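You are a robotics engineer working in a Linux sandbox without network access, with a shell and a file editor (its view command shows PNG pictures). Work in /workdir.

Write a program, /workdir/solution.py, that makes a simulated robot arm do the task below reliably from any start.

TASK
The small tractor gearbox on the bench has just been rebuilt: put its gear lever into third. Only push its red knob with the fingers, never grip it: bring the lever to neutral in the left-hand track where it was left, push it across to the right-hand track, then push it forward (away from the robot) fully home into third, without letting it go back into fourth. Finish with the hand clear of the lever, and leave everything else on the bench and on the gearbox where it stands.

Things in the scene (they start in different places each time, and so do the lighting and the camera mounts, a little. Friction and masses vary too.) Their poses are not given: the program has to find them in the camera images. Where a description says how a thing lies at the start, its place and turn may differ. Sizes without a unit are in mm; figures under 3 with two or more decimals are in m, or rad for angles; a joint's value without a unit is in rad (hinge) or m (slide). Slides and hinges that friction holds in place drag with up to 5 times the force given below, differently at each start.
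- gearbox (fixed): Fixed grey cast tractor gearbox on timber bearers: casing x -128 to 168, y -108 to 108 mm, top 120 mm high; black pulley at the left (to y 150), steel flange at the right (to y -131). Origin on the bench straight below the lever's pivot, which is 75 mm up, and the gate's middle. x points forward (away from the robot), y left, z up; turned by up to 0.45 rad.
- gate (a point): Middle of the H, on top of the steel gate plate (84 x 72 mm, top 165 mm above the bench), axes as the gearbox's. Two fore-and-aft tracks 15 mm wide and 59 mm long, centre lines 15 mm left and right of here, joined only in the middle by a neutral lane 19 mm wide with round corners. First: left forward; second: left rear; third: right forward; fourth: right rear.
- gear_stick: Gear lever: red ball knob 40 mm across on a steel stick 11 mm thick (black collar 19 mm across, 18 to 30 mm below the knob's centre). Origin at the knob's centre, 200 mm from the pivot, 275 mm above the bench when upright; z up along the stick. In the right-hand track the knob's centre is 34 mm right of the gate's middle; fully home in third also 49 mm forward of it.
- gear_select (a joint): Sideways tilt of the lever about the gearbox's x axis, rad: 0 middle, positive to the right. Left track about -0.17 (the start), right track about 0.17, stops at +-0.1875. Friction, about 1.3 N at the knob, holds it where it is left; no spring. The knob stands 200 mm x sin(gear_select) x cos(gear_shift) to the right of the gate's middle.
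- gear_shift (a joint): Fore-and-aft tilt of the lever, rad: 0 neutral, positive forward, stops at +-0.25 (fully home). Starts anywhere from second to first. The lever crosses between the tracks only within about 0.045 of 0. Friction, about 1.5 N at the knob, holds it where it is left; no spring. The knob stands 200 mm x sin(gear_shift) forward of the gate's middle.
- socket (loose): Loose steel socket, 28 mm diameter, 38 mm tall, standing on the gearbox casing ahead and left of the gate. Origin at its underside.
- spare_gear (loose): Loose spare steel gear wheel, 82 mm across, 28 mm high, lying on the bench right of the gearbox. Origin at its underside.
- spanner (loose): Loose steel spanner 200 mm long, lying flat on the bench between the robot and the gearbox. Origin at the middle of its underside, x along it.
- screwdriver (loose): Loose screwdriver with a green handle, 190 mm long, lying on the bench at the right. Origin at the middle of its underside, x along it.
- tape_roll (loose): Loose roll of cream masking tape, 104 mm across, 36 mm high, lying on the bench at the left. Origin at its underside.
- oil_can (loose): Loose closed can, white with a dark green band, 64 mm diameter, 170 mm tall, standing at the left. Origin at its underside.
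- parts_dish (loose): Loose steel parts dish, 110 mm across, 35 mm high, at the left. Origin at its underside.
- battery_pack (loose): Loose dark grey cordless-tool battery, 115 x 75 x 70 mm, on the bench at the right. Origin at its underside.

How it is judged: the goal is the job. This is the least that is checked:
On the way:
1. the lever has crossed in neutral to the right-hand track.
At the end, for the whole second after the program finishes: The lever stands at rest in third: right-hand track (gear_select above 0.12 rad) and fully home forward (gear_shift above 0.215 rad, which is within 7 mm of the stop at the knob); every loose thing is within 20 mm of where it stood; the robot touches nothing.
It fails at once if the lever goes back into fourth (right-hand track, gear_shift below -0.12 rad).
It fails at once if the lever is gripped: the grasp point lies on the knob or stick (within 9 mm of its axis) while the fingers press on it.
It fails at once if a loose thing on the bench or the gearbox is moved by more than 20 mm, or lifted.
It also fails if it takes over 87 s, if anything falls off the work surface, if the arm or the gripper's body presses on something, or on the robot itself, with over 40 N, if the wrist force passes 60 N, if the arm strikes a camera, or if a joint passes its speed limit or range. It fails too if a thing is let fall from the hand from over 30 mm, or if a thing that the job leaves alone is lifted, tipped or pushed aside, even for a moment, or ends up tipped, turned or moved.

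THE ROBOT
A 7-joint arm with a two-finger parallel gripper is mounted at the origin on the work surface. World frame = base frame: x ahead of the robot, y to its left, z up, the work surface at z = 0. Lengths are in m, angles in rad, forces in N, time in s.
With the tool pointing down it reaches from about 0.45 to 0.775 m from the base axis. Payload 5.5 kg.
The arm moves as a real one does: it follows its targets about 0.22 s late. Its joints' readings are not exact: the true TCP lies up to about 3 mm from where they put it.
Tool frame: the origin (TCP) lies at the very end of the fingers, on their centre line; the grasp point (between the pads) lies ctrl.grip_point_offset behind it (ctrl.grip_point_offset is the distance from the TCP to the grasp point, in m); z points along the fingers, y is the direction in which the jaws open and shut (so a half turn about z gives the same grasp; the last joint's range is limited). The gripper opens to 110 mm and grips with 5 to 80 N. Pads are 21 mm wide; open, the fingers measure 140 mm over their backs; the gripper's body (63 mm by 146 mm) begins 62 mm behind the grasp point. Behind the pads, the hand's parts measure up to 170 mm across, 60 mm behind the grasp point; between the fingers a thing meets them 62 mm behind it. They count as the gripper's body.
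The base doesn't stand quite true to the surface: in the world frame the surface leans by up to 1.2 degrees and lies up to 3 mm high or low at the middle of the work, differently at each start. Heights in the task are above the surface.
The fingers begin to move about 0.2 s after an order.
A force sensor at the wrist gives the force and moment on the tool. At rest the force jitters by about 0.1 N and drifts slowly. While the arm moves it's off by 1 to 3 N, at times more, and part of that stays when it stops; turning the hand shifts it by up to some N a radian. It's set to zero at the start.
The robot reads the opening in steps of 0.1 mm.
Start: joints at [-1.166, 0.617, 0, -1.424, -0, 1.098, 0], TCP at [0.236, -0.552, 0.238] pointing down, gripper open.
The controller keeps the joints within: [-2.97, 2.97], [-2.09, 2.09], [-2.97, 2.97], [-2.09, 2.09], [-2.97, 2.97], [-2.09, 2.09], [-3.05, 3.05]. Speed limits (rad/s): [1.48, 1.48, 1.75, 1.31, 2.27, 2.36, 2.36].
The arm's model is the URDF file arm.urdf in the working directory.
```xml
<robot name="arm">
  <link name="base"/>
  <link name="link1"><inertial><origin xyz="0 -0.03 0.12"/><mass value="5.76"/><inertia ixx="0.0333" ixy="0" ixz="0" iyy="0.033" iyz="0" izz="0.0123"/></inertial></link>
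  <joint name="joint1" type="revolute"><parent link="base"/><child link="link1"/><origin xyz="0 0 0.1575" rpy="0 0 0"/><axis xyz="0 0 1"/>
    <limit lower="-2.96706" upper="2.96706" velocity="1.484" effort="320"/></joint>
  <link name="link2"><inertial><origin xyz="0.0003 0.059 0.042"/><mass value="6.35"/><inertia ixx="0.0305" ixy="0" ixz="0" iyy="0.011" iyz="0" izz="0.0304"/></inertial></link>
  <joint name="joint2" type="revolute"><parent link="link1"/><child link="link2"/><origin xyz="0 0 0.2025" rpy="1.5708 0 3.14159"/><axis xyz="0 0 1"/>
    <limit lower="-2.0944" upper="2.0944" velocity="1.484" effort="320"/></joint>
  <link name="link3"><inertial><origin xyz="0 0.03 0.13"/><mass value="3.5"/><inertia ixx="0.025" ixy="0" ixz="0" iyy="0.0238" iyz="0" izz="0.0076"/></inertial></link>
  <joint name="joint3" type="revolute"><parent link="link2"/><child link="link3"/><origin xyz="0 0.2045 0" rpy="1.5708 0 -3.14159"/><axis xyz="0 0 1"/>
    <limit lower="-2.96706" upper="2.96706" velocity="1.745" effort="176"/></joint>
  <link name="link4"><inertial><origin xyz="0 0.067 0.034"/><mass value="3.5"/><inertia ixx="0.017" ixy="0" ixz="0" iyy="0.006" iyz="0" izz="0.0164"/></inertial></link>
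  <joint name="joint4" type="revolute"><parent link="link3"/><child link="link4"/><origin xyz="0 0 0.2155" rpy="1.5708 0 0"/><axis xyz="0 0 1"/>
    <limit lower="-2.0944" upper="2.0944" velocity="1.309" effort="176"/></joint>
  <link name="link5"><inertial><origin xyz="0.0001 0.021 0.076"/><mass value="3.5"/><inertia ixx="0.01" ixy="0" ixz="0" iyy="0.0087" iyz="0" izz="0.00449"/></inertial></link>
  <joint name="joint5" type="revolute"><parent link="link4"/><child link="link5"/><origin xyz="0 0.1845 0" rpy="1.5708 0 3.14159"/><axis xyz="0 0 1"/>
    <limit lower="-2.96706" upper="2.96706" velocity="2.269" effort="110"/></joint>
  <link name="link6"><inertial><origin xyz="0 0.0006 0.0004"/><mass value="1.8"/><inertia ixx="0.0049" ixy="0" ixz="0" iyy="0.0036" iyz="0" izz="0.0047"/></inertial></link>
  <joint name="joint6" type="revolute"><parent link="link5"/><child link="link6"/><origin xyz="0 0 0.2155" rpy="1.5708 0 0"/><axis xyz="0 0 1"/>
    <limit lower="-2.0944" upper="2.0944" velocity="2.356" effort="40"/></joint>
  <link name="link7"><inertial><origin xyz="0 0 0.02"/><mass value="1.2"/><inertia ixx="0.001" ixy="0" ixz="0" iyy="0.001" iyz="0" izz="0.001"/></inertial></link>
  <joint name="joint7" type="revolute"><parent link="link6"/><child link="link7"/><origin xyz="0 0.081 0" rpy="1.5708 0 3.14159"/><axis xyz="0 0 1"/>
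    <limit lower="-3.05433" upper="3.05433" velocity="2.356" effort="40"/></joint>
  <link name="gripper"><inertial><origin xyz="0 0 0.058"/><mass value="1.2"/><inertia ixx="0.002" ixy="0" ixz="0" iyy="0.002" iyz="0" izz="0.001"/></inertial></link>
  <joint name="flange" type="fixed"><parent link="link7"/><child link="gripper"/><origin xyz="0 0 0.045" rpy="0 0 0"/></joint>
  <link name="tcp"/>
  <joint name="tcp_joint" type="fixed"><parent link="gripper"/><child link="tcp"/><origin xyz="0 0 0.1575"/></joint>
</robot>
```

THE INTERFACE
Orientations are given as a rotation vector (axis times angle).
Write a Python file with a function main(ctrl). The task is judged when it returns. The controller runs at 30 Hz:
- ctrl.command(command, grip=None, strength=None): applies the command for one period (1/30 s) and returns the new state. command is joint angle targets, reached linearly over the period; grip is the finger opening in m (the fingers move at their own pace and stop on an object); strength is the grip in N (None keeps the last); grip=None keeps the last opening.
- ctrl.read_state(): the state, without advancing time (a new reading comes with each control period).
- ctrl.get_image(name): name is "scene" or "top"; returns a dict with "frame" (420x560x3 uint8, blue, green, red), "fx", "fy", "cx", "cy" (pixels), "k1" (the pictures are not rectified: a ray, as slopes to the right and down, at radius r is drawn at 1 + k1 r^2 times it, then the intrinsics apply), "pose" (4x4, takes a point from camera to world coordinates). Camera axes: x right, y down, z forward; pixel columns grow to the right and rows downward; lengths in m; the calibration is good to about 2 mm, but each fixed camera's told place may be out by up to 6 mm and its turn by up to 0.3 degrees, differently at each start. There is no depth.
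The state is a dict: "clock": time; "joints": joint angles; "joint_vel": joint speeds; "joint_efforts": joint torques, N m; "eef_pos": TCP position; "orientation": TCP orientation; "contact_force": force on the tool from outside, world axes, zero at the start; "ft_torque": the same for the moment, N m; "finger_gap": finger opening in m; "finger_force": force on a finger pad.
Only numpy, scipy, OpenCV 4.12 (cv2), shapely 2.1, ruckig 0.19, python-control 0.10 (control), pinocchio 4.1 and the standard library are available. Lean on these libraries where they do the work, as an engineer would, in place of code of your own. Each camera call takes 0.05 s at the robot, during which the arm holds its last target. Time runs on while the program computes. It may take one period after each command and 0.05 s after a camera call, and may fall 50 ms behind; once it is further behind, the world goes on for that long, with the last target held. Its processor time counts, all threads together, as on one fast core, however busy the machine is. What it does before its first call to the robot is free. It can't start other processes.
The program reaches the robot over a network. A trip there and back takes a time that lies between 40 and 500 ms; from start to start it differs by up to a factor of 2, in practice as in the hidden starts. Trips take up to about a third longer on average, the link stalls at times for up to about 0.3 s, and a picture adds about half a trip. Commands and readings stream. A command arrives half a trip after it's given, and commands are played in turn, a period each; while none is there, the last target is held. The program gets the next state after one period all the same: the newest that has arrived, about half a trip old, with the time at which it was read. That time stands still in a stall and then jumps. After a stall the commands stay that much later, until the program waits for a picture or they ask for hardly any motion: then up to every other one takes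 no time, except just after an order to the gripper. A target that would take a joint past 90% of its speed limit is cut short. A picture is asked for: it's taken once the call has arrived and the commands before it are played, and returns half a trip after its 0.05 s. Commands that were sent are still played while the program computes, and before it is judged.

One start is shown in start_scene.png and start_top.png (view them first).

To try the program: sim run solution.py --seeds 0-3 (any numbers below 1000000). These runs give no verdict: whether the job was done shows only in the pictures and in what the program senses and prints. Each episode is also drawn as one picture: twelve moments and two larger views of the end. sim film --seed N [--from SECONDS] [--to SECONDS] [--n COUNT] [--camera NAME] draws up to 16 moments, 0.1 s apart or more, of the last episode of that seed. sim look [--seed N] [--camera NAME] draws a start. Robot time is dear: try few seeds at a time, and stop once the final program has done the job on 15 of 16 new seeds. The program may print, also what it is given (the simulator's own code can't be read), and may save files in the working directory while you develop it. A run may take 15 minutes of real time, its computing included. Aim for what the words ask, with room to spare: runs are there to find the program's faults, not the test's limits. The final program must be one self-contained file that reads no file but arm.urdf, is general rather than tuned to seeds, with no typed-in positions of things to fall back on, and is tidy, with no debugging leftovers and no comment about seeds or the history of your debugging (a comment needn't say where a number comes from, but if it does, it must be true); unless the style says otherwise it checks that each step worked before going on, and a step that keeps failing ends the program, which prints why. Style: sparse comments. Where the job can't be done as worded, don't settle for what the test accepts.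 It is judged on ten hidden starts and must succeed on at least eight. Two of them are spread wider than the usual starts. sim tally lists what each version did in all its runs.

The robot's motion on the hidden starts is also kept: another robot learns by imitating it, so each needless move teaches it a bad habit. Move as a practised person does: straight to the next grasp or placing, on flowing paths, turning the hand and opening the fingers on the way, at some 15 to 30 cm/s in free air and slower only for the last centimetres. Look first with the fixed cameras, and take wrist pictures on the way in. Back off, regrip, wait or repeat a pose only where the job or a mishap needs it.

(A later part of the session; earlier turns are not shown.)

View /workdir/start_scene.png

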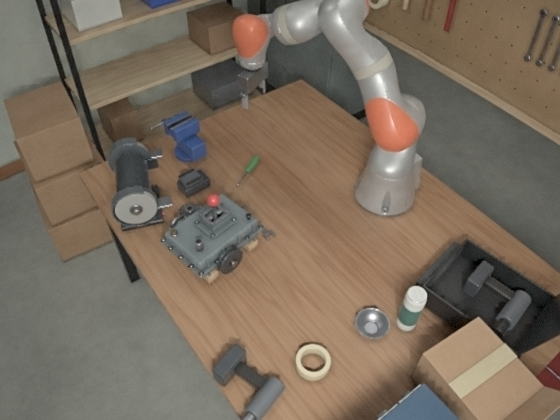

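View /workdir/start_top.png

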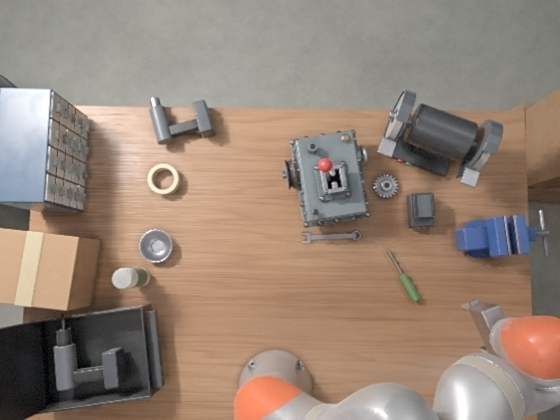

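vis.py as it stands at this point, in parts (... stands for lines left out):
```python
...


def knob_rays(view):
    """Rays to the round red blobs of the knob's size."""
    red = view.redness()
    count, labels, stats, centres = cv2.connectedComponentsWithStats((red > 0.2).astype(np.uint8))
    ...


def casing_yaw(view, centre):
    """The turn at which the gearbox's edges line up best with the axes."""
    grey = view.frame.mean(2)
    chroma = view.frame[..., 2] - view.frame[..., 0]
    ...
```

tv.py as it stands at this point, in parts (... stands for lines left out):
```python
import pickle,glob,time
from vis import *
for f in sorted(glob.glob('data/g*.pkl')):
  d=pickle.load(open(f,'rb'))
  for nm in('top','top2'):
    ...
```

```bash
cd /workdir; python3 -c "
import cv2,numpy as np
a=[cv2.imread('pics/look_%d.png'%i) for i in range(2,32)];print(a[0].shape)
a=[cv2.resize(i,(400,300),interpolation=cv2.INTER_AREA) for i in a]
cv2.imwrite('pics/v.png',np.vstack([np.hstack(a[i:i+5]) for i in range(0,30,5)]))"
```

View /workdir/pics/v.png

```text
(420, 560, 3)
```

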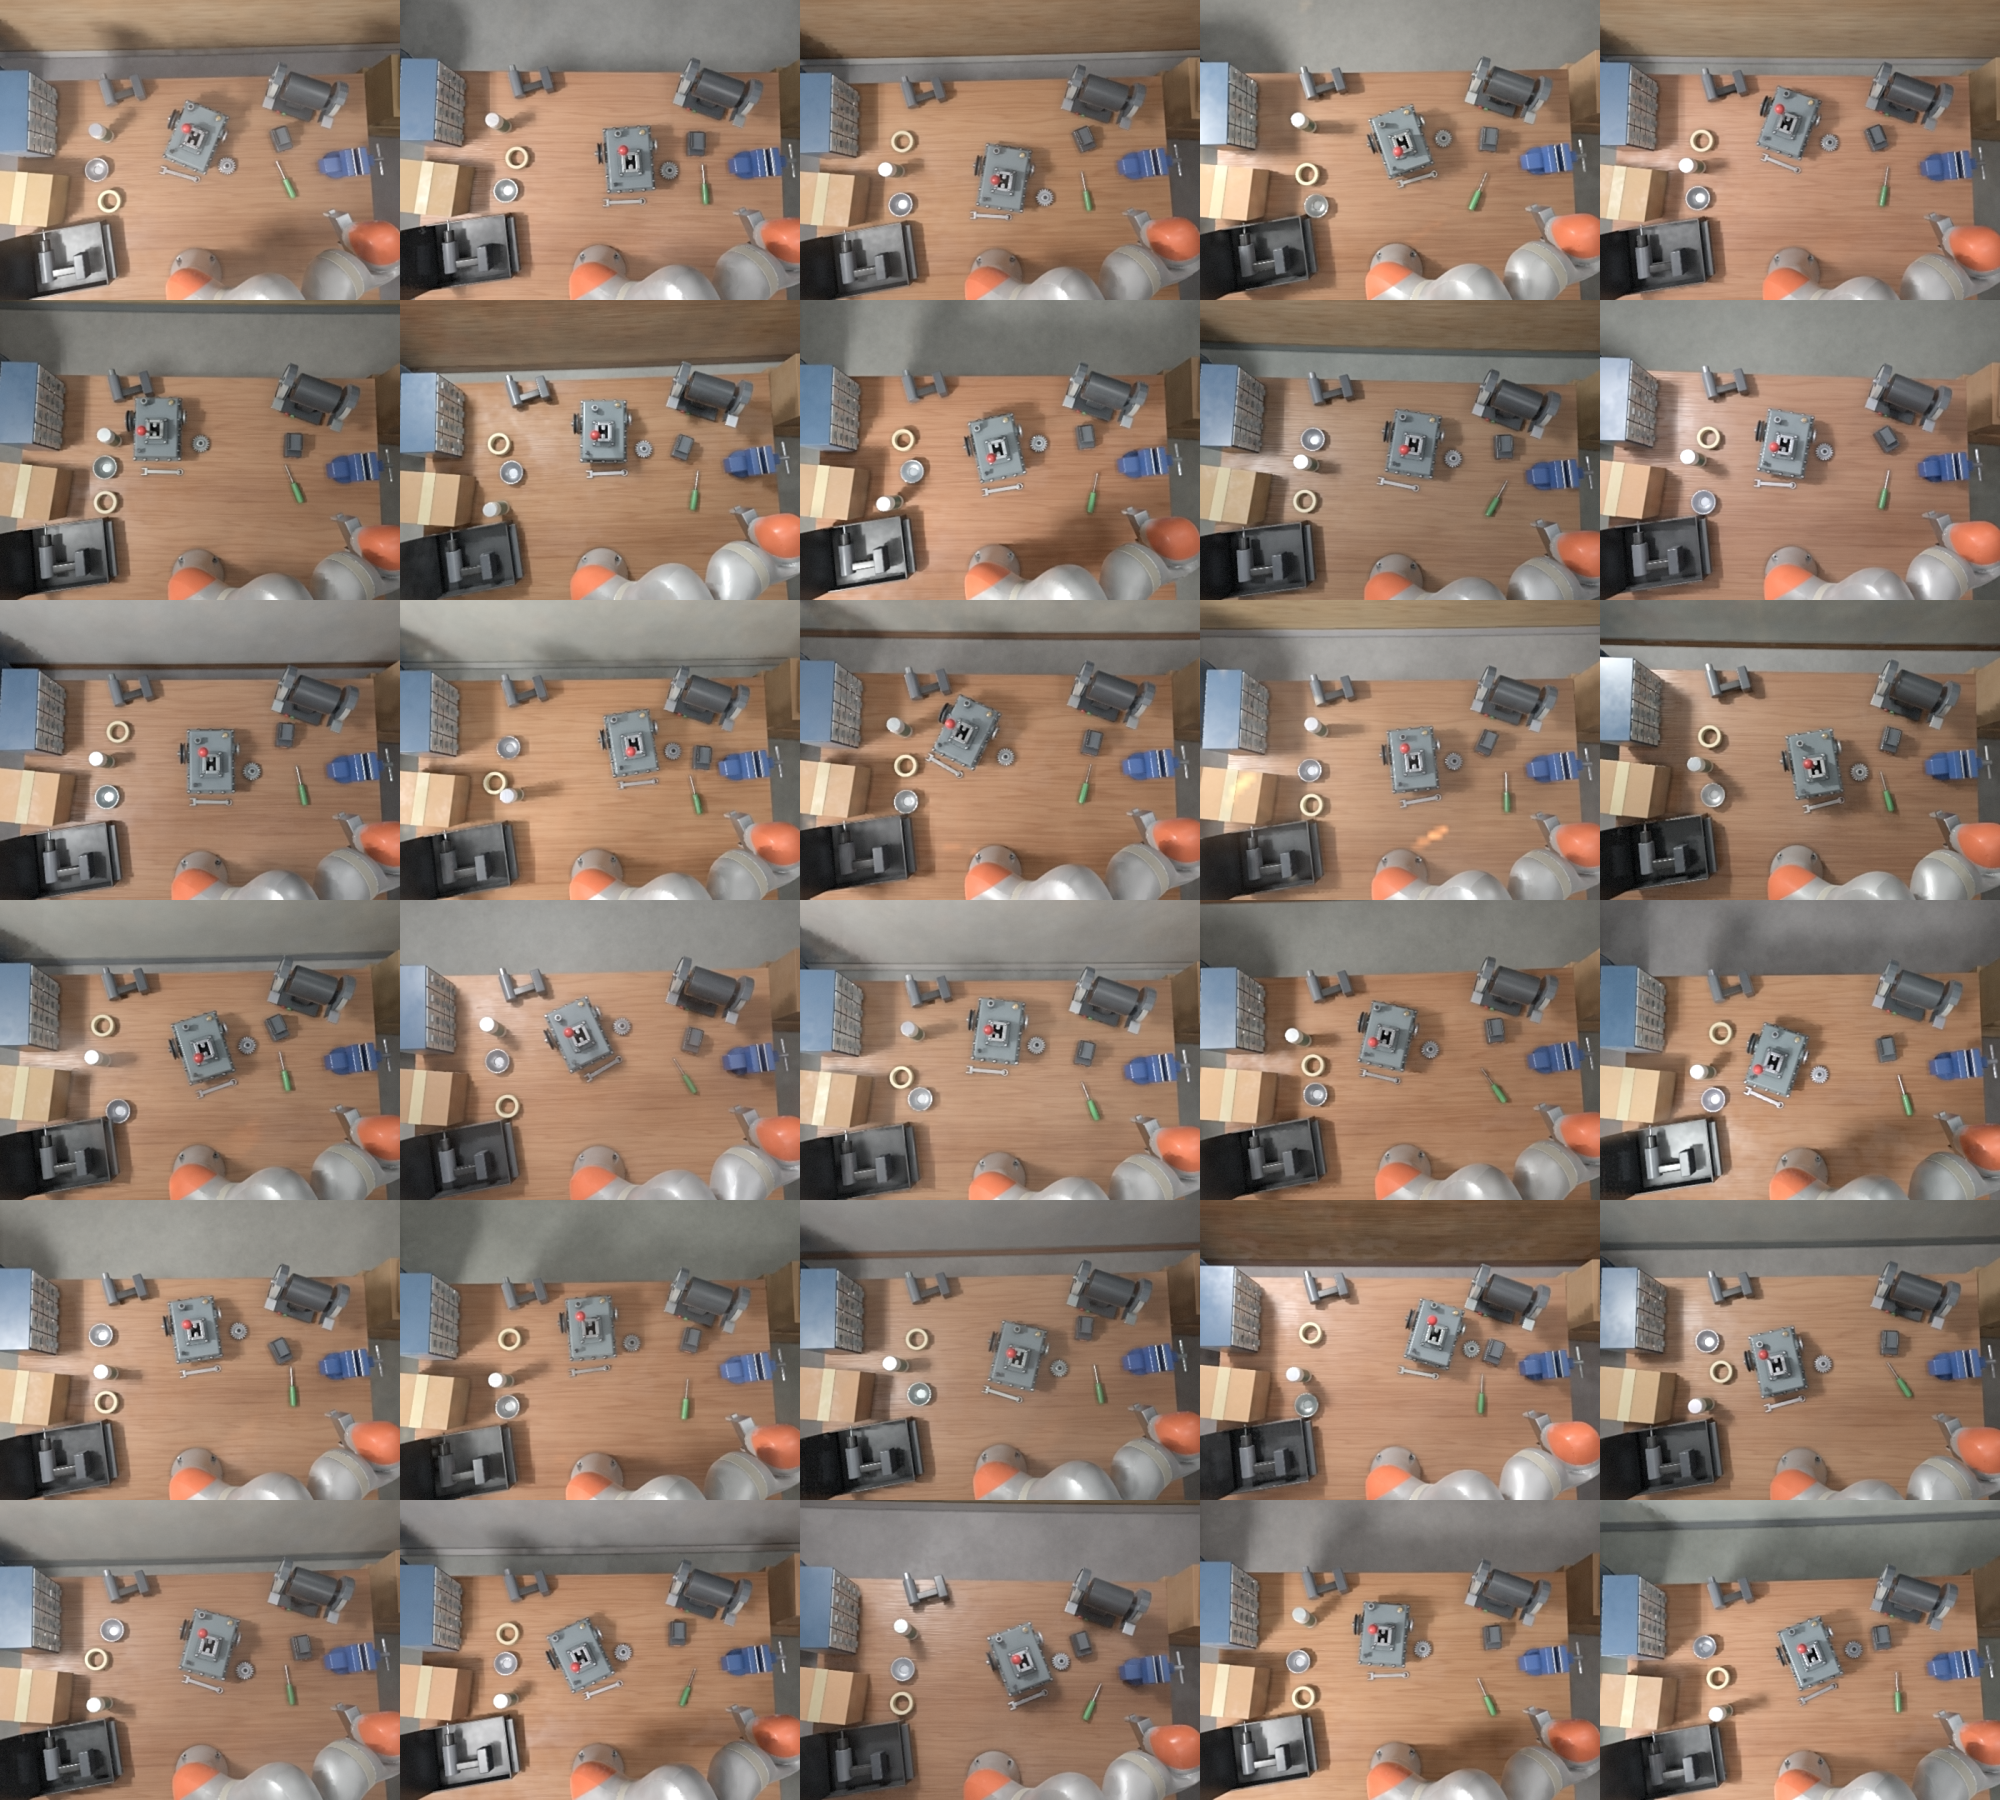

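```bash
cd /workdir; cat > solution.py <<'E'
"""Push a gear lever from the left-hand track into third with the closed fingers.

The cameras give the gearbox's pose and the lever's place in the gate. They are too coarse
to aim the pushes by, so each push is measured from the point where the knob is first felt.
"""
from dataclasses import dataclass, field

import cv2
import numpy as np
import pinocchio as pin
from ruckig import InputParameter, OutputParameter, Result, Ruckig
from scipy.interpolate import BSpline
from scipy.spatial.transform import Rotation, Slerp

PERIOD = 1 / 30
FORWARD, LEFT, UP = np.eye(3)

LEVER, PIVOT_Z, GATE_Z, KNOB_R = 0.200, 0.075, 0.165, 0.020
TRACK_Y, SIDE_STOP, HOME_X = LEVER * np.sin([0.17, 0.1875, 0.25])
NEUTRAL_BAND = 0.004

FINGER_HALF = np.array([0.0105, 0.015, 0.0])
PAD_DEPTH = 0.014
PAD_TO_WRIST = 0.27
WRIST_NEAR, WRIST_FAR = 0.42, 0.74

FREE_SPEED, PUSH_SPEED, TOUCH_SPEED = 0.28, 0.06, 0.035
ACCELERATION, JERK = 0.45, 4.0
TOUCH_FORCE, STOP_FORCE, JAM_FORCE = 0.15, 2.0, 25.0
STOP_MARGIN, CREEP_LEAD = 0.004, 0.0022
ATTEMPTS = 3


class Mishap(Exception):
    pass


def turn(axis, angle):
    return Rotation.from_euler(axis, angle).as_matrix()


def lever_point(x, y):
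    """The knob's centre in the gearbox frame, from its forward and leftward offsets."""
    return np.array([x, y, PIVOT_Z + np.sqrt(LEVER**2 - min(x * x + y * y, 0.01))])


# Vision

class View:
    def __init__(self, image):
        self.frame = image["frame"].astype(np.float32)
        self.K = np.array([[image["fx"], 0, image["cx"]], [0, image["fy"], image["cy"]], [0, 0, 1]])
        self.distortion = np.array([image["k1"], 0, 0, 0])
        pose = np.asarray(image["pose"])
        self.R, self.origin = pose[:3, :3], pose[:3, 3]

    def ray(self, pixel):
        slope = cv2.undistortPoints(np.reshape(pixel, (1, 1, 2)), self.K, self.distortion).ravel()
        direction = self.R @ np.append(slope, 1)
        return direction / np.linalg.norm(direction)

    def at_height(self, ray, z):
        return self.origin + ray * (z - self.origin[2]) / ray[2]

    def sample(self, image, points):
        local = (points - self.origin) @ self.R
        slope = local[..., :2] / local[..., 2:]
        slope *= 1 + self.distortion[0] * (slope**2).sum(-1, keepdims=True)
        pixels = (slope * self.K.diagonal()[:2] + self.K[:2, 2]).astype(np.float32)
        return cv2.remap(image, pixels, None, cv2.INTER_CUBIC, borderMode=cv2.BORDER_REPLICATE)

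    def knob_rays(self):
        """Rays to the round red blobs of the knob's size."""
        b, g, r = cv2.split(self.frame)
        red = (r - g - 1.5 * np.maximum(g - b, 0)) / (r + 60)
        count, labels, stats, centres = cv2.connectedComponentsWithStats((red > 0.18).astype(np.uint8))
        rays = []
        for i in range(1, count):
            distance = np.linalg.norm(self.at_height(self.ray(centres[i]), PIVOT_Z + LEVER) - self.origin)
            expected = np.pi * (self.K[0, 0] * KNOB_R / distance) ** 2
            width, height, area = stats[i, 2:]
            if 0.5 < area / expected < 1.9 and 0.65 < width / height < 1.55:
                blob = labels == i
                v, u = np.nonzero(cv2.dilate(blob.astype(np.uint8), np.ones((5, 5))))
                weight = np.clip((red[v, u] / np.percentile(red[blob], 80) - 0.3) / 0.4, 0, 1)
                rays.append(self.ray(np.average(np.c_[u, v], axis=0, weights=weight)))
        return rays

    def lever_place(self, ray, origin, axes):
        """Where a ray meets the knob's sphere of travel, in the gearbox frame."""
        knob = lever_point(0, 0)
        for _ in range(6):
            knob = lever_point(*((self.at_height(ray, knob[2]) - origin) @ axes)[:2])
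        return knob


def grid(half_x, half_y, step):
    x, y = np.meshgrid(*(np.arange(-h, h + step / 2, step) for h in (half_x, half_y)), indexing="ij")
    return np.dstack([x, y, np.zeros_like(x)])


def casing_yaw(view, centre):
    """The turn at which the gearbox's edges line up best with the axes."""
    channels = cv2.merge([view.frame.mean(2), 2 * (view.frame[..., 2] - view.frame[..., 0])])
    channels = cv2.GaussianBlur(channels, (0, 0), 0.7)
    square = grid(0.2, 0.2, 0.0025)
    window = np.clip((0.2 - np.linalg.norm(square, axis=2, keepdims=True)) / 0.03, 0, 1)

    def sharpness(yaw):
        patch = view.sample(channels, centre + square @ turn("z", yaw).T)
        return sum(((np.gradient(patch, axis=a) * window).sum(1 - a) ** 2).sum() for a in (0, 1))

    yaw = max(np.arange(-0.76, 0.77, 0.04), key=sharpness)
    for step in (0.008, 0.002):
        yaw = max(yaw + step * np.arange(-3, 4), key=sharpness)
    return yaw


def find_gate(view, knob_ray, axes):
    """Match the H, leaving out what the knob hides; returns the score and the gate's middle."""
    step = 0.0005
    x, y, _ = np.abs(grid(0.039, 0.033, step)).transpose(2, 0, 1)
    plate = (x > 0.0295) | (y > 0.0225) | (np.hypot(np.minimum(x - 0.017, 0), y) < 0.0075)
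    template = cv2.GaussianBlur(plate.astype(np.float32), (0, 0), 0.002 / step)

    below_knob = np.append(view.at_height(knob_ray, PIVOT_Z + LEVER)[:2], GATE_Z)
    points = below_knob + (grid(0.100, 0.048, step) - TRACK_Y * LEFT) @ axes.T
    seen = (np.linalg.norm(np.cross(points - view.origin, knob_ray), axis=2) > 1.25 * KNOB_R).astype(np.float32)
    patch = view.sample(view.frame.mean(2), points)
    patch = (patch - patch.mean()) * seen

    def total(image, power):
        return cv2.matchTemplate(image, template**power, cv2.TM_CCORR)

    n, p, t = total(seen, 0), total(patch, 0), total(seen, 1)
    spread = (total(patch**2, 0) - p * p / n) * (total(seen, 2) - t * t / n)
    score = (total(patch, 1) - p * t / n) / np.sqrt(np.maximum(spread, 1))
    i, j = np.unravel_index(score.argmax(), score.shape)
    return score[i, j], points[i + template.shape[0] // 2, j + template.shape[1] // 2]


def triangulate(sights, height):
    """The point nearest to the (view, ray) sights and to the expected height."""
    A, b = [UP[None] / 0.003], [[height / 0.003]]
    for view, ray in sights:
        across = (np.eye(3) - np.outer(ray, ray)) / 0.005
        A.append(across)
        b.append(across @ view.origin)
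    return np.linalg.lstsq(np.vstack(A), np.concatenate(b), rcond=None)[0]


@dataclass
class Gearbox:
    axes: np.ndarray
    origin: np.ndarray        # as the arm finds it
    scene_origin: np.ndarray  # as the scene camera finds it
    knob: np.ndarray
    doubt: float = 0.0        # extra uncertainty in the knob's fore-and-aft place
    felt: set = field(default_factory=set)  # the axes along which touch has corrected the origin

    def to_world(self, points):
        return self.origin + points @ self.axes.T

    def to_local(self, points):
        return (points - self.origin) @ self.axes


def survey(top, scene):
    found = []
    for ray in top.knob_rays():
        casing = np.append(top.at_height(ray, PIVOT_Z + LEVER)[:2] + [0.02, -TRACK_Y], 0.12)
        axes = turn("z", casing_yaw(top, casing))
        found.append((*find_gate(top, ray, axes), axes, ray))
    score, gate, axes, top_ray = max(found, key=lambda f: f[0], default=(0, None, None, None))
    if score < 0.7:
        raise Mishap("the top camera shows no red knob over an H gate")
    knob = top.lever_place(top_ray, gate - GATE_Z * UP, axes)

    def disagreement(ray):
        return np.linalg.norm(scene.at_height(ray, knob[2]) - top.at_height(top_ray, knob[2]))

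    scene_ray = min(scene.knob_rays(), key=disagreement, default=None)
    if scene_ray is None or disagreement(scene_ray) > 0.05:
        raise Mishap("the scene camera does not show the knob")

    # The track fixes the sideways place better than the picture does.
    track = TRACK_Y * np.sqrt(1 - (knob[0] / LEVER) ** 2)
    knob = lever_point(knob[0], 0.75 * track + 0.25 * knob[1])
    centre = triangulate([(top, top_ray), (scene, scene_ray)], knob[2])
    return Gearbox(axes, centre - axes @ knob, scene.at_height(scene_ray, knob[2]) - axes @ knob, knob)


def find_gearbox(ctrl):
    for attempt in range(1, ATTEMPTS + 1):
        try:
            return survey(View(ctrl.get_image("top")), View(ctrl.get_image("scene")))
        except Mishap:
            if attempt == ATTEMPTS:
                raise


def see_knob(ctrl, box):
    for _ in range(ATTEMPTS):
        view = View(ctrl.get_image("scene"))
        for ray in view.knob_rays():
            knob = view.lever_place(ray, box.scene_origin, box.axes)
            if abs(knob[0]) < HOME_X + 0.015 and abs(knob[1]) < SIDE_STOP + 0.015:
                return knob
    raise Mishap("the scene camera has lost the knob")


# Motion

class Arm:
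    """Moves the pad point, on the fingers' centre line PAD_DEPTH behind their tips."""

    def __init__(self, ctrl):
        self.ctrl = ctrl
        self.model = pin.buildModelFromUrdf("arm.urdf")
        self.data = self.model.createData()
        self.tcp = self.model.getFrameId("tcp")
        self.read(ctrl.read_state())
        self.target, self.attitude = self.position, self.measured_attitude
        self.q = self.joints

    def read(self, state):
        self.joints = np.array(state["joints"])
        self.measured_attitude = Rotation.from_rotvec(state["orientation"]).as_matrix()
        self.position = state["eef_pos"] - PAD_DEPTH * self.measured_attitude[:, 2]
        self.pad_force = state["finger_force"]
        self.wrist_force = np.linalg.norm(state["contact_force"])

    def step(self, target, attitude):
        goal = pin.SE3(attitude, target + PAD_DEPTH * attitude[:, 2])
        for _ in range(3):
            J = pin.computeFrameJacobian(self.model, self.data, self.q, self.tcp, pin.LOCAL)
            J[:, 2] = 0  # joint 3 stays put, so the elbow stays up
            pin.framesForwardKinematics(self.model, self.data, self.q)
            error = pin.log6(self.data.oMf[self.tcp].actInv(goal)).vector
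            self.q = self.q + J.T @ np.linalg.solve(J @ J.T + 1e-5 * np.eye(6), error)
        if np.linalg.norm(error) > 0.002 or np.any(np.abs(self.q) > self.model.upperPositionLimit - 0.02):
            self.q = self.joints
            raise Mishap("the path leaves the arm's reach")
        self.target, self.attitude = target, attitude
        self.read(self.ctrl.command(self.q, grip=0.0, strength=30))

    def hold(self, periods):
        for _ in range(periods):
            self.step(self.target, self.attitude)

    def follow(self, points):
        motion = Motion(self, points, self.attitude)
        while not motion.advance(motion.length[-1]):
            pass


def curve(controls):
    degree = min(3, len(controls) - 1)
    knots = np.r_[np.zeros(degree), np.linspace(0, 1, len(controls) - degree + 1), np.ones(degree)]
    return BSpline(knots, np.array(controls), degree)(np.linspace(0, 1, 400))


class Motion:
    """Travel along a path, slowing for its bends and ahead of its slow part, which starts at slow_from."""

    def __init__(self, arm, points, attitude, slow_from=-1):
        self.arm, self.points = arm, points
        steps = np.linalg.norm(np.diff(points, axis=0), axis=1)
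        self.length = np.r_[0, np.cumsum(steps)]
        tangent = np.gradient(points, self.length, axis=0)
        bend = np.linalg.norm(np.gradient(tangent, self.length, axis=0), axis=1)
        self.speed = np.clip(np.sqrt(ACCELERATION / (bend + 1e-6)), TOUCH_SPEED, FREE_SPEED)
        self.speed[slow_from:] = TOUCH_SPEED
        for i in reversed(range(len(steps))):
            self.speed[i] = min(self.speed[i], np.sqrt(self.speed[i + 1] ** 2 + 1.4 * ACCELERATION * steps[i]))
        self.turning = Slerp([0, 1], Rotation.from_matrix([arm.attitude, attitude]))
        self.turn_length = 0.85 * self.length[slow_from]
        self.generator, self.input, self.output = Ruckig(1, PERIOD), InputParameter(1), OutputParameter(1)
        self.input.max_acceleration, self.input.max_jerk = [ACCELERATION], [JERK]
        self.done = 0.0

    def advance(self, goal, speed=None):
        """One period towards the path length `goal`; true once there."""
        ahead = self.done + 2 * PERIOD * self.input.current_velocity[0]
        self.input.max_velocity = [speed or np.interp([self.done, ahead], self.length, self.speed).min()]
        self.input.target_position = [goal]
        result = self.generator.update(self.input, self.output)
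        self.output.pass_to_input(self.input)
        self.done = self.output.new_position[0]
        point = np.array([np.interp(self.done, self.length, c) for c in self.points.T])
        share = np.clip(self.done / self.turn_length, 0, 1)
        self.arm.step(point, self.turning(share**2 * (3 - 2 * share)).as_matrix())
        return result == Result.Finished


# The job

def hand_attitude(box):
    """Fingers down and square to the gate, leaning only as far as the arm's reach asks."""
    x = box.knob[0]
    ends = np.array([[max(x + 0.06, 0.02), TRACK_Y, 0], [min(x, 0) - 0.06, TRACK_Y, 0], [-0.06, -TRACK_Y, 0]])
    radii = np.linalg.norm(box.to_world(ends)[:, :2], axis=1)
    excess = max(radii.max() - WRIST_FAR, 0) - max(WRIST_NEAR - radii.min(), 0)
    return box.axes @ turn("y", np.pi - np.clip(excess / PAD_TO_WRIST, -0.3, 0.3))


def standoff(direction):
    """The distance from the pad point to the knob's centre when they touch."""
    return KNOB_R + np.abs(direction) @ FINGER_HALF


def lead_in(box, here, entry, direction, previous):
    """A curve round the knob to the start of a push, from the previous push or from the right."""
    controls = [here]
    if previous is None:
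        beside = FORWARD if direction[1] else direction
        passing = box.knob - beside * (standoff(beside) + 0.028)
        descent = passing - 0.10 * LEFT + 0.035 * UP
        climb = 0.6 * here + 0.4 * descent
        controls += [np.append(climb[:2], box.knob[2] + 0.08), descent]
        if direction[1]:
            controls += [passing, entry - 0.014 * direction - beside * (standoff(beside) + 0.026)]
        else:
            controls += [passing - 0.035 * LEFT]
    else:
        wide = -previous * (standoff(previous) + 0.014)
        controls += [here - 0.011 * previous, entry - 0.012 * direction + wide]
        controls.insert(2, 0.65 * np.append((box.knob + wide)[:2], here[2]) + 0.35 * controls[2])
    return curve(controls + [entry - 0.012 * direction, entry])


def push_line(box, direction, gap, travel):
    """Points along a push, rising and falling with the knob's surface so that the fingers hardly rub."""
    along = np.arange(0, gap + travel + 0.04, 0.001)
    moved = np.clip(along - gap, 0, travel)
    points = box.knob + np.outer(along - gap - standoff(direction), direction)
    points[:, 2] = [lever_point(*(box.knob + m * direction)[:2])[2] for m in moved]
    points[:, 2] += (moved - travel / 2) * KNOB_R / LEVER
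    return along, points


def push(arm, box, attitude, direction, target, previous, stop=None):
    """Push the knob along a gearbox axis until it stands `target` from the middle.

    Where a stop lies at `stop`, it is felt for if it is the target, or if the touch was ill timed.
    """
    axis = int(np.abs(direction).argmax())
    gap = 0.008 if axis in box.felt else 0.016
    start = box.knob @ direction
    along, line = push_line(box, direction, gap, target - start)
    lead = lead_in(box, box.to_local(arm.target), line[0], direction, previous)
    entry = len(lead) - 1
    motion = Motion(arm, box.to_world(np.vstack([lead[:-1], line])), attitude, entry)

    to_stop = stop == target
    untouched, touch, doubt = 0.0, None, 0.0
    free_periods, sliding = 0, []
    for _ in range(int(15 / PERIOD)):
        offset = box.to_local(arm.position) - line[0]
        reached = offset @ direction
        lined_up = motion.done > motion.length[entry] - 0.02 and abs(offset[1 - axis]) < 0.015
        touching = arm.pad_force > TOUCH_FORCE
        free_periods += not touching

        if arm.wrist_force > JAM_FORCE:
            raise Mishap("the lever jammed")
        if touch is not None:
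            sliding.append(arm.pad_force)
            if max(sliding[-10:]) < TOUCH_FORCE:
                raise Mishap("the fingers slipped off the knob")
        elif lined_up and touching:
            # A stall of the link leaves a stretch without readings.
            touch, doubt = (untouched + reached) / 2, abs(reached - untouched) / 2
            to_stop |= stop is not None and doubt > 0.0015
            sliding.append(arm.pad_force)
        elif lined_up:
            untouched = reached
            if reached > gap + 0.02:
                raise Mishap("the fingers missed the knob")
        elif touching and free_periods > 8:
            raise Mishap("the fingers brushed something on the way")

        # Readings come late: never aim past where the push would end had the knob been met just now.
        zero = (max(untouched, 0) if touch is None else touch) - start
        goal = zero + target
        if to_stop:
            goal = zero + stop - STOP_MARGIN - doubt - box.doubt * (axis == 0)
            if touch is not None:
                if reached > goal - 0.003 and arm.pad_force > 1.2 * np.median(sliding) + STOP_FORCE:
                    break
                if reached > zero + stop + 0.012:
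                    raise Mishap("the lever's stop was not felt")
                goal = max(goal, reached + CREEP_LEAD)
        arrived = motion.advance(np.interp(goal, along, motion.length[entry:]), None if touch is None else PUSH_SPEED)
        if arrived and touch is not None and not to_stop:
            arm.hold(3)
            break
    else:
        raise Mishap("a push did not finish")

    box.origin = box.origin + box.axes @ direction * (touch - gap)
    box.knob = lever_point(*(box.knob + ((stop if to_stop else target) - start) * direction)[:2])
    box.felt.add(axis)
    if axis == 0:
        box.doubt = doubt
    if to_stop and stop != target:
        arm.follow(curve([arm.target, arm.target - 0.005 * box.axes @ direction]))
        arm.hold(20)


def withdraw(arm, box, direction, finish):
    """Back off against the push, rise over the knob's height and go to `finish`."""
    here = box.to_local(arm.target)
    back = here - 0.025 * direction
    arm.follow(box.to_world(curve([here, back, np.append(back[:2], finish[2]), finish])))


def plan(knob):
    """The pushes still needed, as (direction, target, stop)."""
    pushes = []
    if knob[1] > -TRACK_Y + 0.004:
        if abs(knob[0]) > NEUTRAL_BAND:
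            pushes.append((-np.sign(knob[0]) * FORWARD, 0.0, None))
        pushes.append((-LEFT, TRACK_Y + 0.0005, SIDE_STOP))
    return pushes + [(FORWARD, HOME_X, HOME_X)]


def in_third(knob):
    return knob[0] > HOME_X - 0.007 and knob[1] < -TRACK_Y + 0.008


def shift_into_third(ctrl, arm, box):
    attitude = hand_attitude(box)
    for _ in range(ATTEMPTS):
        previous = None
        try:
            for direction, target, stop in plan(box.knob):
                push(arm, box, attitude, direction, target, previous, stop)
                previous = direction
            withdraw(arm, box, FORWARD, box.knob - 0.075 * FORWARD + 0.06 * UP)
            if in_third(see_knob(ctrl, box)):
                return
            direction = FORWARD
            print("The lever is not home in third.")
        except Mishap as mishap:
            print(f"Backing off: {mishap}.")
        withdraw(arm, box, direction, np.array([-0.04, -0.16, PIVOT_Z + LEVER + 0.09]))
        arm.hold(10)
        box.knob, box.doubt = see_knob(ctrl, box), 0.002
        box.felt.clear()
        if in_third(box.knob):
            return
    raise Mishap(f"the lever is not in third after {ATTEMPTS} attempts")


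def main(ctrl):
    arm = Arm(ctrl)
    try:
        shift_into_third(ctrl, arm, find_gearbox(ctrl))
        print("The lever is home in third.")
    except Mishap as mishap:
        print(f"Giving up: {mishap}.")
E
cat > tv.py <<'E'
import pickle,glob,time
from solution import *
for f in sorted(glob.glob('data/g*.pkl')):
    d=pickle.load(open(f,'rb'));t=time.process_time();b=survey(View(d['top']),View(d['scene']))
    print(b.origin.round(4),np.arctan2(b.axes[1,0],b.axes[0,0]).round(3),(b.knob*1e3).round(1),round(time.process_time()-t,2))
for i in range(2,32):
    im=dict(d['top']);im['frame']=cv2.imread('pics/look_%d.png'%i);T=View(im);rs=T.knob_rays()
    for ray in rs:
        y=casing_yaw(T,np.append(T.at_height(ray,.275)[:2]+[.02,-TRACK_Y],.12));ax=turn('z',y);sc,g=find_gate(T,ray,ax)
        print(i,len(rs),round(y,3),round(sc,2),g.round(2),(T.lever_place(ray,g-GATE_Z*UP,ax)*1e3).round(1))
E
python3 tv.py
cat > fake.py <<'E'
# kinematic stand-in: checks paths, clearances, joint use and push logic
import solution as S, numpy as np, pinocchio as pin, sys
from solution import *
model=pin.buildModelFromUrdf('arm.urdf');data=model.createData();fid=model.getFrameId('tcp')
class Fake:
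    def __init__(s,O,ax,k,lat,stall=None):
        s.O,s.ax,s.k=O,ax,k.copy();s.q=np.array([-1.166,.617,0,-1.424,0,1.098,0]);s.Q=[s.q]*4;s.lat=lat;s.states=[];s.P=[];s.vmax=0;s.pen=0;s.qs=[];s.stall=stall;s.first=None;s.cross=None;s.tick()
    def tick(s):
        pin.framesForwardKinematics(model,data,s.q);M=data.oMf[fid];p=(M.translation-.014*M.rotation[:,2]-s.O)@s.ax;s.P.append(p);f=0
        d=s.k[:2]-np.clip(s.k[:2],p[:2]-FINGER_HALF[:2],p[:2]+FINGER_HALF[:2]);n=np.linalg.norm(d)
        if n<.02002 and p[2]<s.k[2]+.03:
            k=s.k[:2]+d/n*max(.02-n,0);kk=np.clip(k,[-HOME_X,-SIDE_STOP],[HOME_X,SIDE_STOP]);f=1.5+5000*np.linalg.norm(k-kk);s.pen=max(s.pen,np.linalg.norm(k-kk))
            if s.k[1]>0>=kk[1]:s.cross=kk[0]
            s.k=lever_point(*kk)
        s.states.append(dict(joints=s.q,eef_pos=M.translation.copy(),orientation=pin.log3(M.rotation),finger_force=f,contact_force=[f*2,0,0]))
    def read_state(s):return s.states[max(0,len(s.states)-1-s.lat)]
    def command(s,q,**k):
        s.vmax=max(s.vmax,(abs(q-s.Q[-1])*30/model.velocityLimit).max());s.Q.append(q);s.qs.append(q);s.q=s.q+.3*(s.Q[-5]-s.q);s.tick();return s.read_state()
rng=np.random.default_rng(0);paths=[]
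for i in range(int(sys.argv[1])):
    O=np.array([rng.choice([.44,.55,.69]),rng.uniform(-.2,.25),0]);ax=turn('z',rng.uniform(-.55,.55));k=lever_point(rng.choice([-.049,.049,0,.006,rng.uniform(-.04,.04)]),.0335)
    e=np.r_[rng.uniform(-.012,.012,2),0];c=Fake(O+e,ax,k,rng.integers(1,20));S.see_knob=lambda *_:c.k
    try:shift_into_third(c,Arm(c),Gearbox(ax,O,O,k));r=''
    except Mishap as m:r=m
    qs=np.array(c.qs);print(O.round(2),k[0].round(3),c.lat,'t %.1f v %.2f pen %.1f'%(len(c.P)/30,c.vmax,c.pen*1e3),'cross',None if c.cross is None else round(c.cross*1e3,1),(c.k*1e3).round(1)[:2],abs(qs[:,3]).min().round(2),abs(qs[:,3]).max().round(2),r);paths.append((np.array(c.P),k))
ims=[]
for P,k in paths[:8]:
    im=np.full((600,480,3),255,'u1');f=lambda p:(int(200-p[1]*2e3),int(270-p[0]*2e3))
    for p in P:cv2.circle(im,f(p),2,(0,0,int(np.clip((p[2]-.265)*4e3,0,255))),-1)
    cv2.circle(im,f(k),40,(0,150,0));ims.append(im)
cv2.imwrite('pics/v.png',np.vstack([np.hstack(ims[:4]),np.hstack(ims[4:])]))
E
python3 fake.py 60
```

View /workdir/pics/v.png

```text
[0.5345 0.0416 0.0018] -0.436 [ 41.3  32.7 268. ] 0.28
[ 4.974e-01  1.874e-01 -4.000e-04] 0.396 [ -6.1  33.7 272. ] 0.26
[ 0.5838 -0.0768 -0.0008] 0.072 [ -8.6  33.  272.1] 0.26
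[ 0.5756 -0.0799 -0.0006] -0.37 [ 21.7  33.  271.1] 0.26
[ 0.5584 -0.0761  0.    ] -0.382 [-10.1  33.3 271.9] 0.25
[0.5377 0.1349 0.0006] -0.198 [-10.8  33.4 271.9] 0.26
[0.5897 0.142  0.0006] -0.24 [ 36.   32.9 269. ] 0.26
[ 0.6355  0.0574 -0.0007] -0.11 [ 14.5  33.4 271.7] 0.25
2 1 -0.376 0.93 [0.63 0.   0.16] [ 11.4  32.7 272. ]
3 1 0.084 0.9 [ 0.53 -0.16  0.16] [ 42.7  34.2 267.4]
4 1 -0.142 0.93 [ 0.44 -0.04  0.16] [ -0.   31.9 272.4]
5 1 0.346 0.9 [ 0.61 -0.04  0.16] [-37.9  29.7 269.1]
6 1 -0.324 0.92 [0.69 0.03 0.16] [ 25.9  33.5 270.5]
7 1 -0.002 0.92 [0.66 0.17 0.16] [-24.3  34.3 270.5]
8 1 0.012 0.89 [ 0.66 -0.04  0.16] [-30.8  29.4 270.4]
9 1 0.214 0.94 [ 0.58 -0.02  0.16] [-38.   30.5 269. ]
10 1 -0.152 0.94 [ 0.6  -0.08  0.16] [-37.3  33.4 268.6]
11 1 -0.158 0.92 [0.6  0.04 0.16] [-27.1  28.8 271.1]
12 1 0.018 0.9 [ 0.52 -0.07  0.16] [ 39.7  33.8 268.1]
13 1 0.174 0.92 [ 0.6  -0.17  0.16] [-35.1  28.3 269.9]
14 1 -0.44 0.93 [0.65 0.14 0.16] [  0.9  38.2 271.3]
15 1 0.112 0.87 [ 0.53 -0.08  0.16] [ 51.   32.1 265.7]
16 1 0.178 0.96 [ 0.5  -0.1   0.16] [ 13.7  33.2 271.7]
17 1 0.32 0.92 [ 0.58 -0.04  0.16] [-34.6  33.3 269.2]
18 1 0.45 0.96 [0.64 0.06 0.16] [  9.6  32.4 272.1]
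19 1 -0.106 0.93 [ 0.66 -0.01  0.16] [-16.   31.5 271.8]
20 1 -0.216 0.91 [0.63 0.04 0.16] [-43.7  33.3 267.3]
21 1 -0.322 0.91 [0.52 0.09 0.16] [-47.6  34.7 266.1]
22 1 0.164 0.9 [ 0.66 -0.    0.16] [  7.9  28.9 272.7]
23 1 0.1 0.92 [0.67 0.02 0.16] [ 31.7  32.1 269.8]
24 1 -0.224 0.94 [ 0.55 -0.1   0.16] [  2.3  32.3 272.4]
25 1 -0.272 0.89 [ 0.65 -0.18  0.16] [ 31.6  31.6 269.9]
26 1 0.24 0.92 [0.51 0.07 0.16] [ 44.4  34.7 266.9]
27 1 -0.248 0.93 [ 0.6  -0.06  0.16] [ 28.8  34.5 269.9]
28 1 0.446 0.92 [0.55 0.06 0.16] [-36.5  31.7 269.1]
29 1 0.372 0.94 [ 0.53 -0.13  0.16] [  9.1  31.1 272.3]
30 2 -0.068 0.93 [0.64 0.05 0.16] [  7.5  32.7 272.2]
30 2 0.262 0.51 [ 0.18 -0.69  0.16] [ 38.   30.1 269. ]
31 1 0.392 0.87 [ 0.56 -0.08  0.16] [ 30.5  30.2 270.4]
[ 0.69 -0.08  0.  ] 0.006 10 t 14.3 v 0.47 pen 2.4 cross 0.3 [ 49.5 -33.7] 0.75 1.46 
[0.55 0.13 0.  ] 0.049 16 t 16.0 v 0.39 pen 2.3 cross 0.4 [ 49.5 -34. ] 1.12 1.72 
[0.55 0.13 0.  ] -0.049 10 t 15.1 v 0.49 pen 2.1 cross -0.7 [ 49.5 -34.5] 1.33 2.0 
[ 0.55 -0.19  0.  ] 0.0 13 t 12.2 v 0.37 pen 2.3 cross 0.0 [ 49.5 -34.4] 1.39 1.66 
[0.55 0.24 0.  ] 0.012 17 t 16.5 v 0.44 pen 2.3 cross -0.0 [ 49.5 -33.6] 1.11 1.76 
[0.44 0.12 0.  ] 0.0 10 t 12.4 v 0.51 pen 2.3 cross 0.0 [ 49.5 -34.4] 1.42 2.0 
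[0.55 0.06 0.  ] 0.049 7 t 14.3 v 0.36 pen 2.2 cross 0.8 [ 49.5 -34.2] 1.17 1.74 
[ 0.69 -0.1   0.  ] 0.049 16 t 16.0 v 0.54 pen 2.2 cross -0.1 [ 49.5 -33.7] 0.68 1.45 
[ 0.69 -0.17  0.  ] -0.028 14 t 14.3 v 0.46 pen 2.3 cross -0.2 [ 49.5 -34.1] 0.82 1.47 
[ 0.44 -0.18  0.  ] -0.024 2 t 12.0 v 0.40 pen 2.1 cross -0.4 [ 49.5 -33.8] 1.42 1.95 
[ 0.69 -0.11  0.  ] 0.006 15 t 16.9 v 0.58 pen 2.5 cross 0.2 [ 49.5 -34.4] 0.57 1.45 
[ 0.69 -0.    0.  ] -0.049 9 t 14.4 v 0.38 pen 2.2 cross -0.2 [ 49.5 -33.9] 0.84 1.55 
[0.55 0.01 0.  ] -0.0 2 t 10.7 v 0.40 pen 2.1 cross -0.2 [ 49.5 -34. ] 1.42 1.79 
[0.55 0.13 0.  ] -0.049 3 t 13.5 v 0.45 pen 2.1 cross -0.4 [ 49.5 -34.4] 1.42 1.91 
[ 0.69 -0.19  0.  ] 0.038 10 t 14.6 v 0.66 pen 2.2 cross 0.5 [ 49.5 -34.3] 0.45 1.43 
[0.69 0.2  0.  ] 0.049 5 t 14.2 v 0.62 pen 2.2 cross 0.6 [ 49.5 -34.3] 0.73 1.68 
[0.69 0.04 0.  ] 0.049 4 t 14.3 v 0.54 pen 2.1 cross 0.0 [ 49.5 -34.5] 0.8 1.54 
[ 0.55 -0.19  0.  ] -0.049 15 t 14.6 v 0.41 pen 2.4 cross -0.4 [ 49.5 -34.1] 1.35 1.8 
Backing off: the path leaves the arm's reach.
[0.44 0.18 0.  ] -0.049 3 t 1.8 v 0.47 pen 0.0 cross None [-49.   33.5] 1.42 2.07 the path leaves the arm's reach
[ 0.55 -0.08  0.  ] 0.049 5 t 13.7 v 0.33 pen 2.2 cross 0.8 [ 49.5 -33.5] 1.15 1.74 
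[0.69 0.05 0.  ] 0.0 10 t 12.3 v 0.44 pen 2.4 cross 0.0 [ 49.5 -34.3] 0.91 1.58 
[0.69 0.08 0.  ] -0.049 11 t 15.0 v 0.41 pen 2.4 cross -0.5 [ 49.5 -33.7] 0.82 1.62 
[ 0.69 -0.02  0.  ] -0.049 17 t 15.9 v 0.39 pen 2.3 cross 0.1 [ 49.5 -34.5] 0.8 1.54 
[ 0.69 -0.2   0.  ] 0.049 13 t 15.1 v 0.50 pen 2.2 cross 0.3 [ 49.5 -33.7] 0.73 1.47 
[ 0.55 -0.14  0.  ] -0.035 6 t 12.8 v 0.42 pen 2.2 cross -0.5 [ 49.5 -33.5] 1.39 1.79 
[0.55 0.24 0.  ] -0.015 6 t 14.2 v 0.46 pen 2.2 cross -0.2 [ 49.5 -34.4] 1.29 1.9 
[ 0.44 -0.05  0.  ] 0.0 6 t 10.6 v 0.45 pen 2.1 cross 0.0 [ 49.5 -33.8] 1.42 2.03 
[0.69 0.1  0.  ] 0.034 15 t 16.1 v 0.61 pen 2.4 cross 0.8 [ 49.5 -34.6] 0.64 1.58 
[0.55 0.1  0.  ] -0.049 11 t 14.6 v 0.45 pen 2.2 cross -0.1 [ 49.5 -34.3] 1.42 1.9 
[0.55 0.06 0.  ] 0.006 10 t 16.2 v 0.37 pen 2.3 cross 0.1 [ 49.5 -33.9] 1.33 1.76 
[ 0.44 -0.2   0.  ] 0.0 16 t 12.5 v 0.39 pen 2.2 cross 0.0 [ 49.5 -33.8] 1.42 2.02 
[0.44 0.1  0.  ] 0.006 12 t 14.2 v 0.42 pen 2.3 cross 0.4 [ 49.5 -34.4] 1.42 1.91 
Backing off: the lever jammed.
[0.55 0.13 0.  ] 0.0 6 t 15.5 v 0.46 pen 3.8 cross -6.4 [ 49.5 -37.3] 1.33 1.91 
[ 0.44 -0.02  0.  ] 0.0 18 t 13.3 v 0.46 pen 2.3 cross 0.0 [ 49.5 -34.6] 1.42 2.0 
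[ 0.44 -0.17  0.  ] -0.049 1 t 12.2 v 0.43 pen 1.9 cross 0.1 [ 49.5 -34.4] 1.42 1.98 
Backing off: the path leaves the arm's reach.
[0.44 0.1  0.  ] -0.049 9 t 2.2 v 0.54 pen 0.0 cross None [-49.   33.5] 1.42 2.07 the path leaves the arm's reach
Backing off: the path leaves the arm's reach.
[0.44 0.06 0.  ] -0.049 10 t 2.2 v 0.53 pen 0.0 cross None [-49.   33.5] 1.42 2.07 the path leaves the arm's reach
[0.44 0.23 0.  ] -0.001 16 t 13.6 v 0.53 pen 2.4 cross -1.5 [ 49.5 -34. ] 1.42 2.05 
[ 0.55 -0.17  0.  ] -0.009 7 t 12.8 v 0.41 pen 2.2 cross -0.1 [ 49.5 -34.1] 1.38 1.75 
[0.69 0.02 0.  ] 0.03 2 t 12.8 v 0.52 pen 2.0 cross 0.7 [ 49.5 -33.7] 0.79 1.52 
[ 0.69 -0.05  0.  ] 0.006 8 t 15.2 v 0.57 pen 2.3 cross 0.1 [ 49.5 -34.1] 0.62 1.47 
[ 0.55 -0.15  0.  ] 0.0 15 t 12.9 v 0.37 pen 2.4 cross 0.0 [ 49.5 -34.5] 1.38 1.71 
[0.55 0.17 0.  ] 0.006 13 t 15.3 v 0.39 pen 2.5 cross 0.1 [ 49.5 -33.9] 1.23 1.73 
[0.69 0.03 0.  ] -0.049 10 t 14.7 v 0.43 pen 2.2 cross -0.0 [ 49.5 -34.1] 0.83 1.61 
[0.69 0.15 0.  ] 0.049 9 t 15.7 v 0.58 pen 2.1 cross -0.1 [ 49.5 -34.3] 0.8 1.63 
[ 0.55 -0.01  0.  ] 0.007 3 t 12.3 v 0.36 pen 2.0 cross 0.1 [ 49.5 -34.5] 1.34 1.7 
[0.55 0.2  0.  ] -0.037 3 t 13.7 v 0.48 pen 2.0 cross -0.9 [ 49.5 -34.1] 1.34 1.95 
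[0.69 0.04 0.  ] 0.049 7 t 14.9 v 0.59 pen 2.1 cross 0.0 [ 49.5 -34.3] 0.68 1.54 
[ 0.69 -0.    0.  ] 0.006 19 t 16.8 v 0.52 pen 2.4 cross 0.2 [ 49.5 -33.6] 0.73 1.5 
[0.44 0.19 0.  ] 0.006 18 t 18.8 v 0.44 pen 2.4 cross 0.1 [ 49.5 -33.6] 1.42 1.94 
[ 0.44 -0.12  0.  ] 0.049 7 t 13.4 v 0.37 pen 2.2 cross -0.1 [ 49.5 -34. ] 1.41 1.92 
[0.44 0.03 0.  ] 0.006 17 t 15.7 v 0.40 pen 2.3 cross -0.0 [ 49.5 -33.9] 1.42 1.93 
[0.69 0.05 0.  ] 0.049 15 t 15.6 v 0.56 pen 2.1 cross 0.0 [ 49.5 -34.2] 0.76 1.55 
[ 0.55 -0.17  0.  ] 0.006 8 t 12.6 v 0.34 pen 2.3 cross 0.4 [ 49.5 -34.4] 1.24 1.62 
[0.44 0.07 0.  ] -0.049 8 t 13.9 v 0.51 pen 2.3 cross 0.1 [ 49.5 -34.5] 1.42 1.99 
[ 0.69 -0.05  0.  ] 0.049 12 t 15.2 v 0.52 pen 2.3 cross 0.8 [ 49.5 -33.9] 0.8 1.49 
[ 0.44 -0.19  0.  ] -0.049 15 t 15.1 v 0.41 pen 2.2 cross -0.7 [ 49.5 -34. ] 1.42 1.97 
[ 0.55 -0.02  0.  ] 0.0 13 t 12.9 v 0.41 pen 2.4 cross 0.0 [ 49.5 -33.6] 1.42 1.8 
[0.44 0.03 0.  ] 0.049 3 t 13.3 v 0.39 pen 2.1 cross -0.0 [ 49.5 -34.3] 1.42 1.95 
[0.44 0.18 0.  ] -0.049 9 t 14.8 v 0.54 pen 2.2 cross -0.4 [ 49.5 -34.3] 1.42 2.02
```

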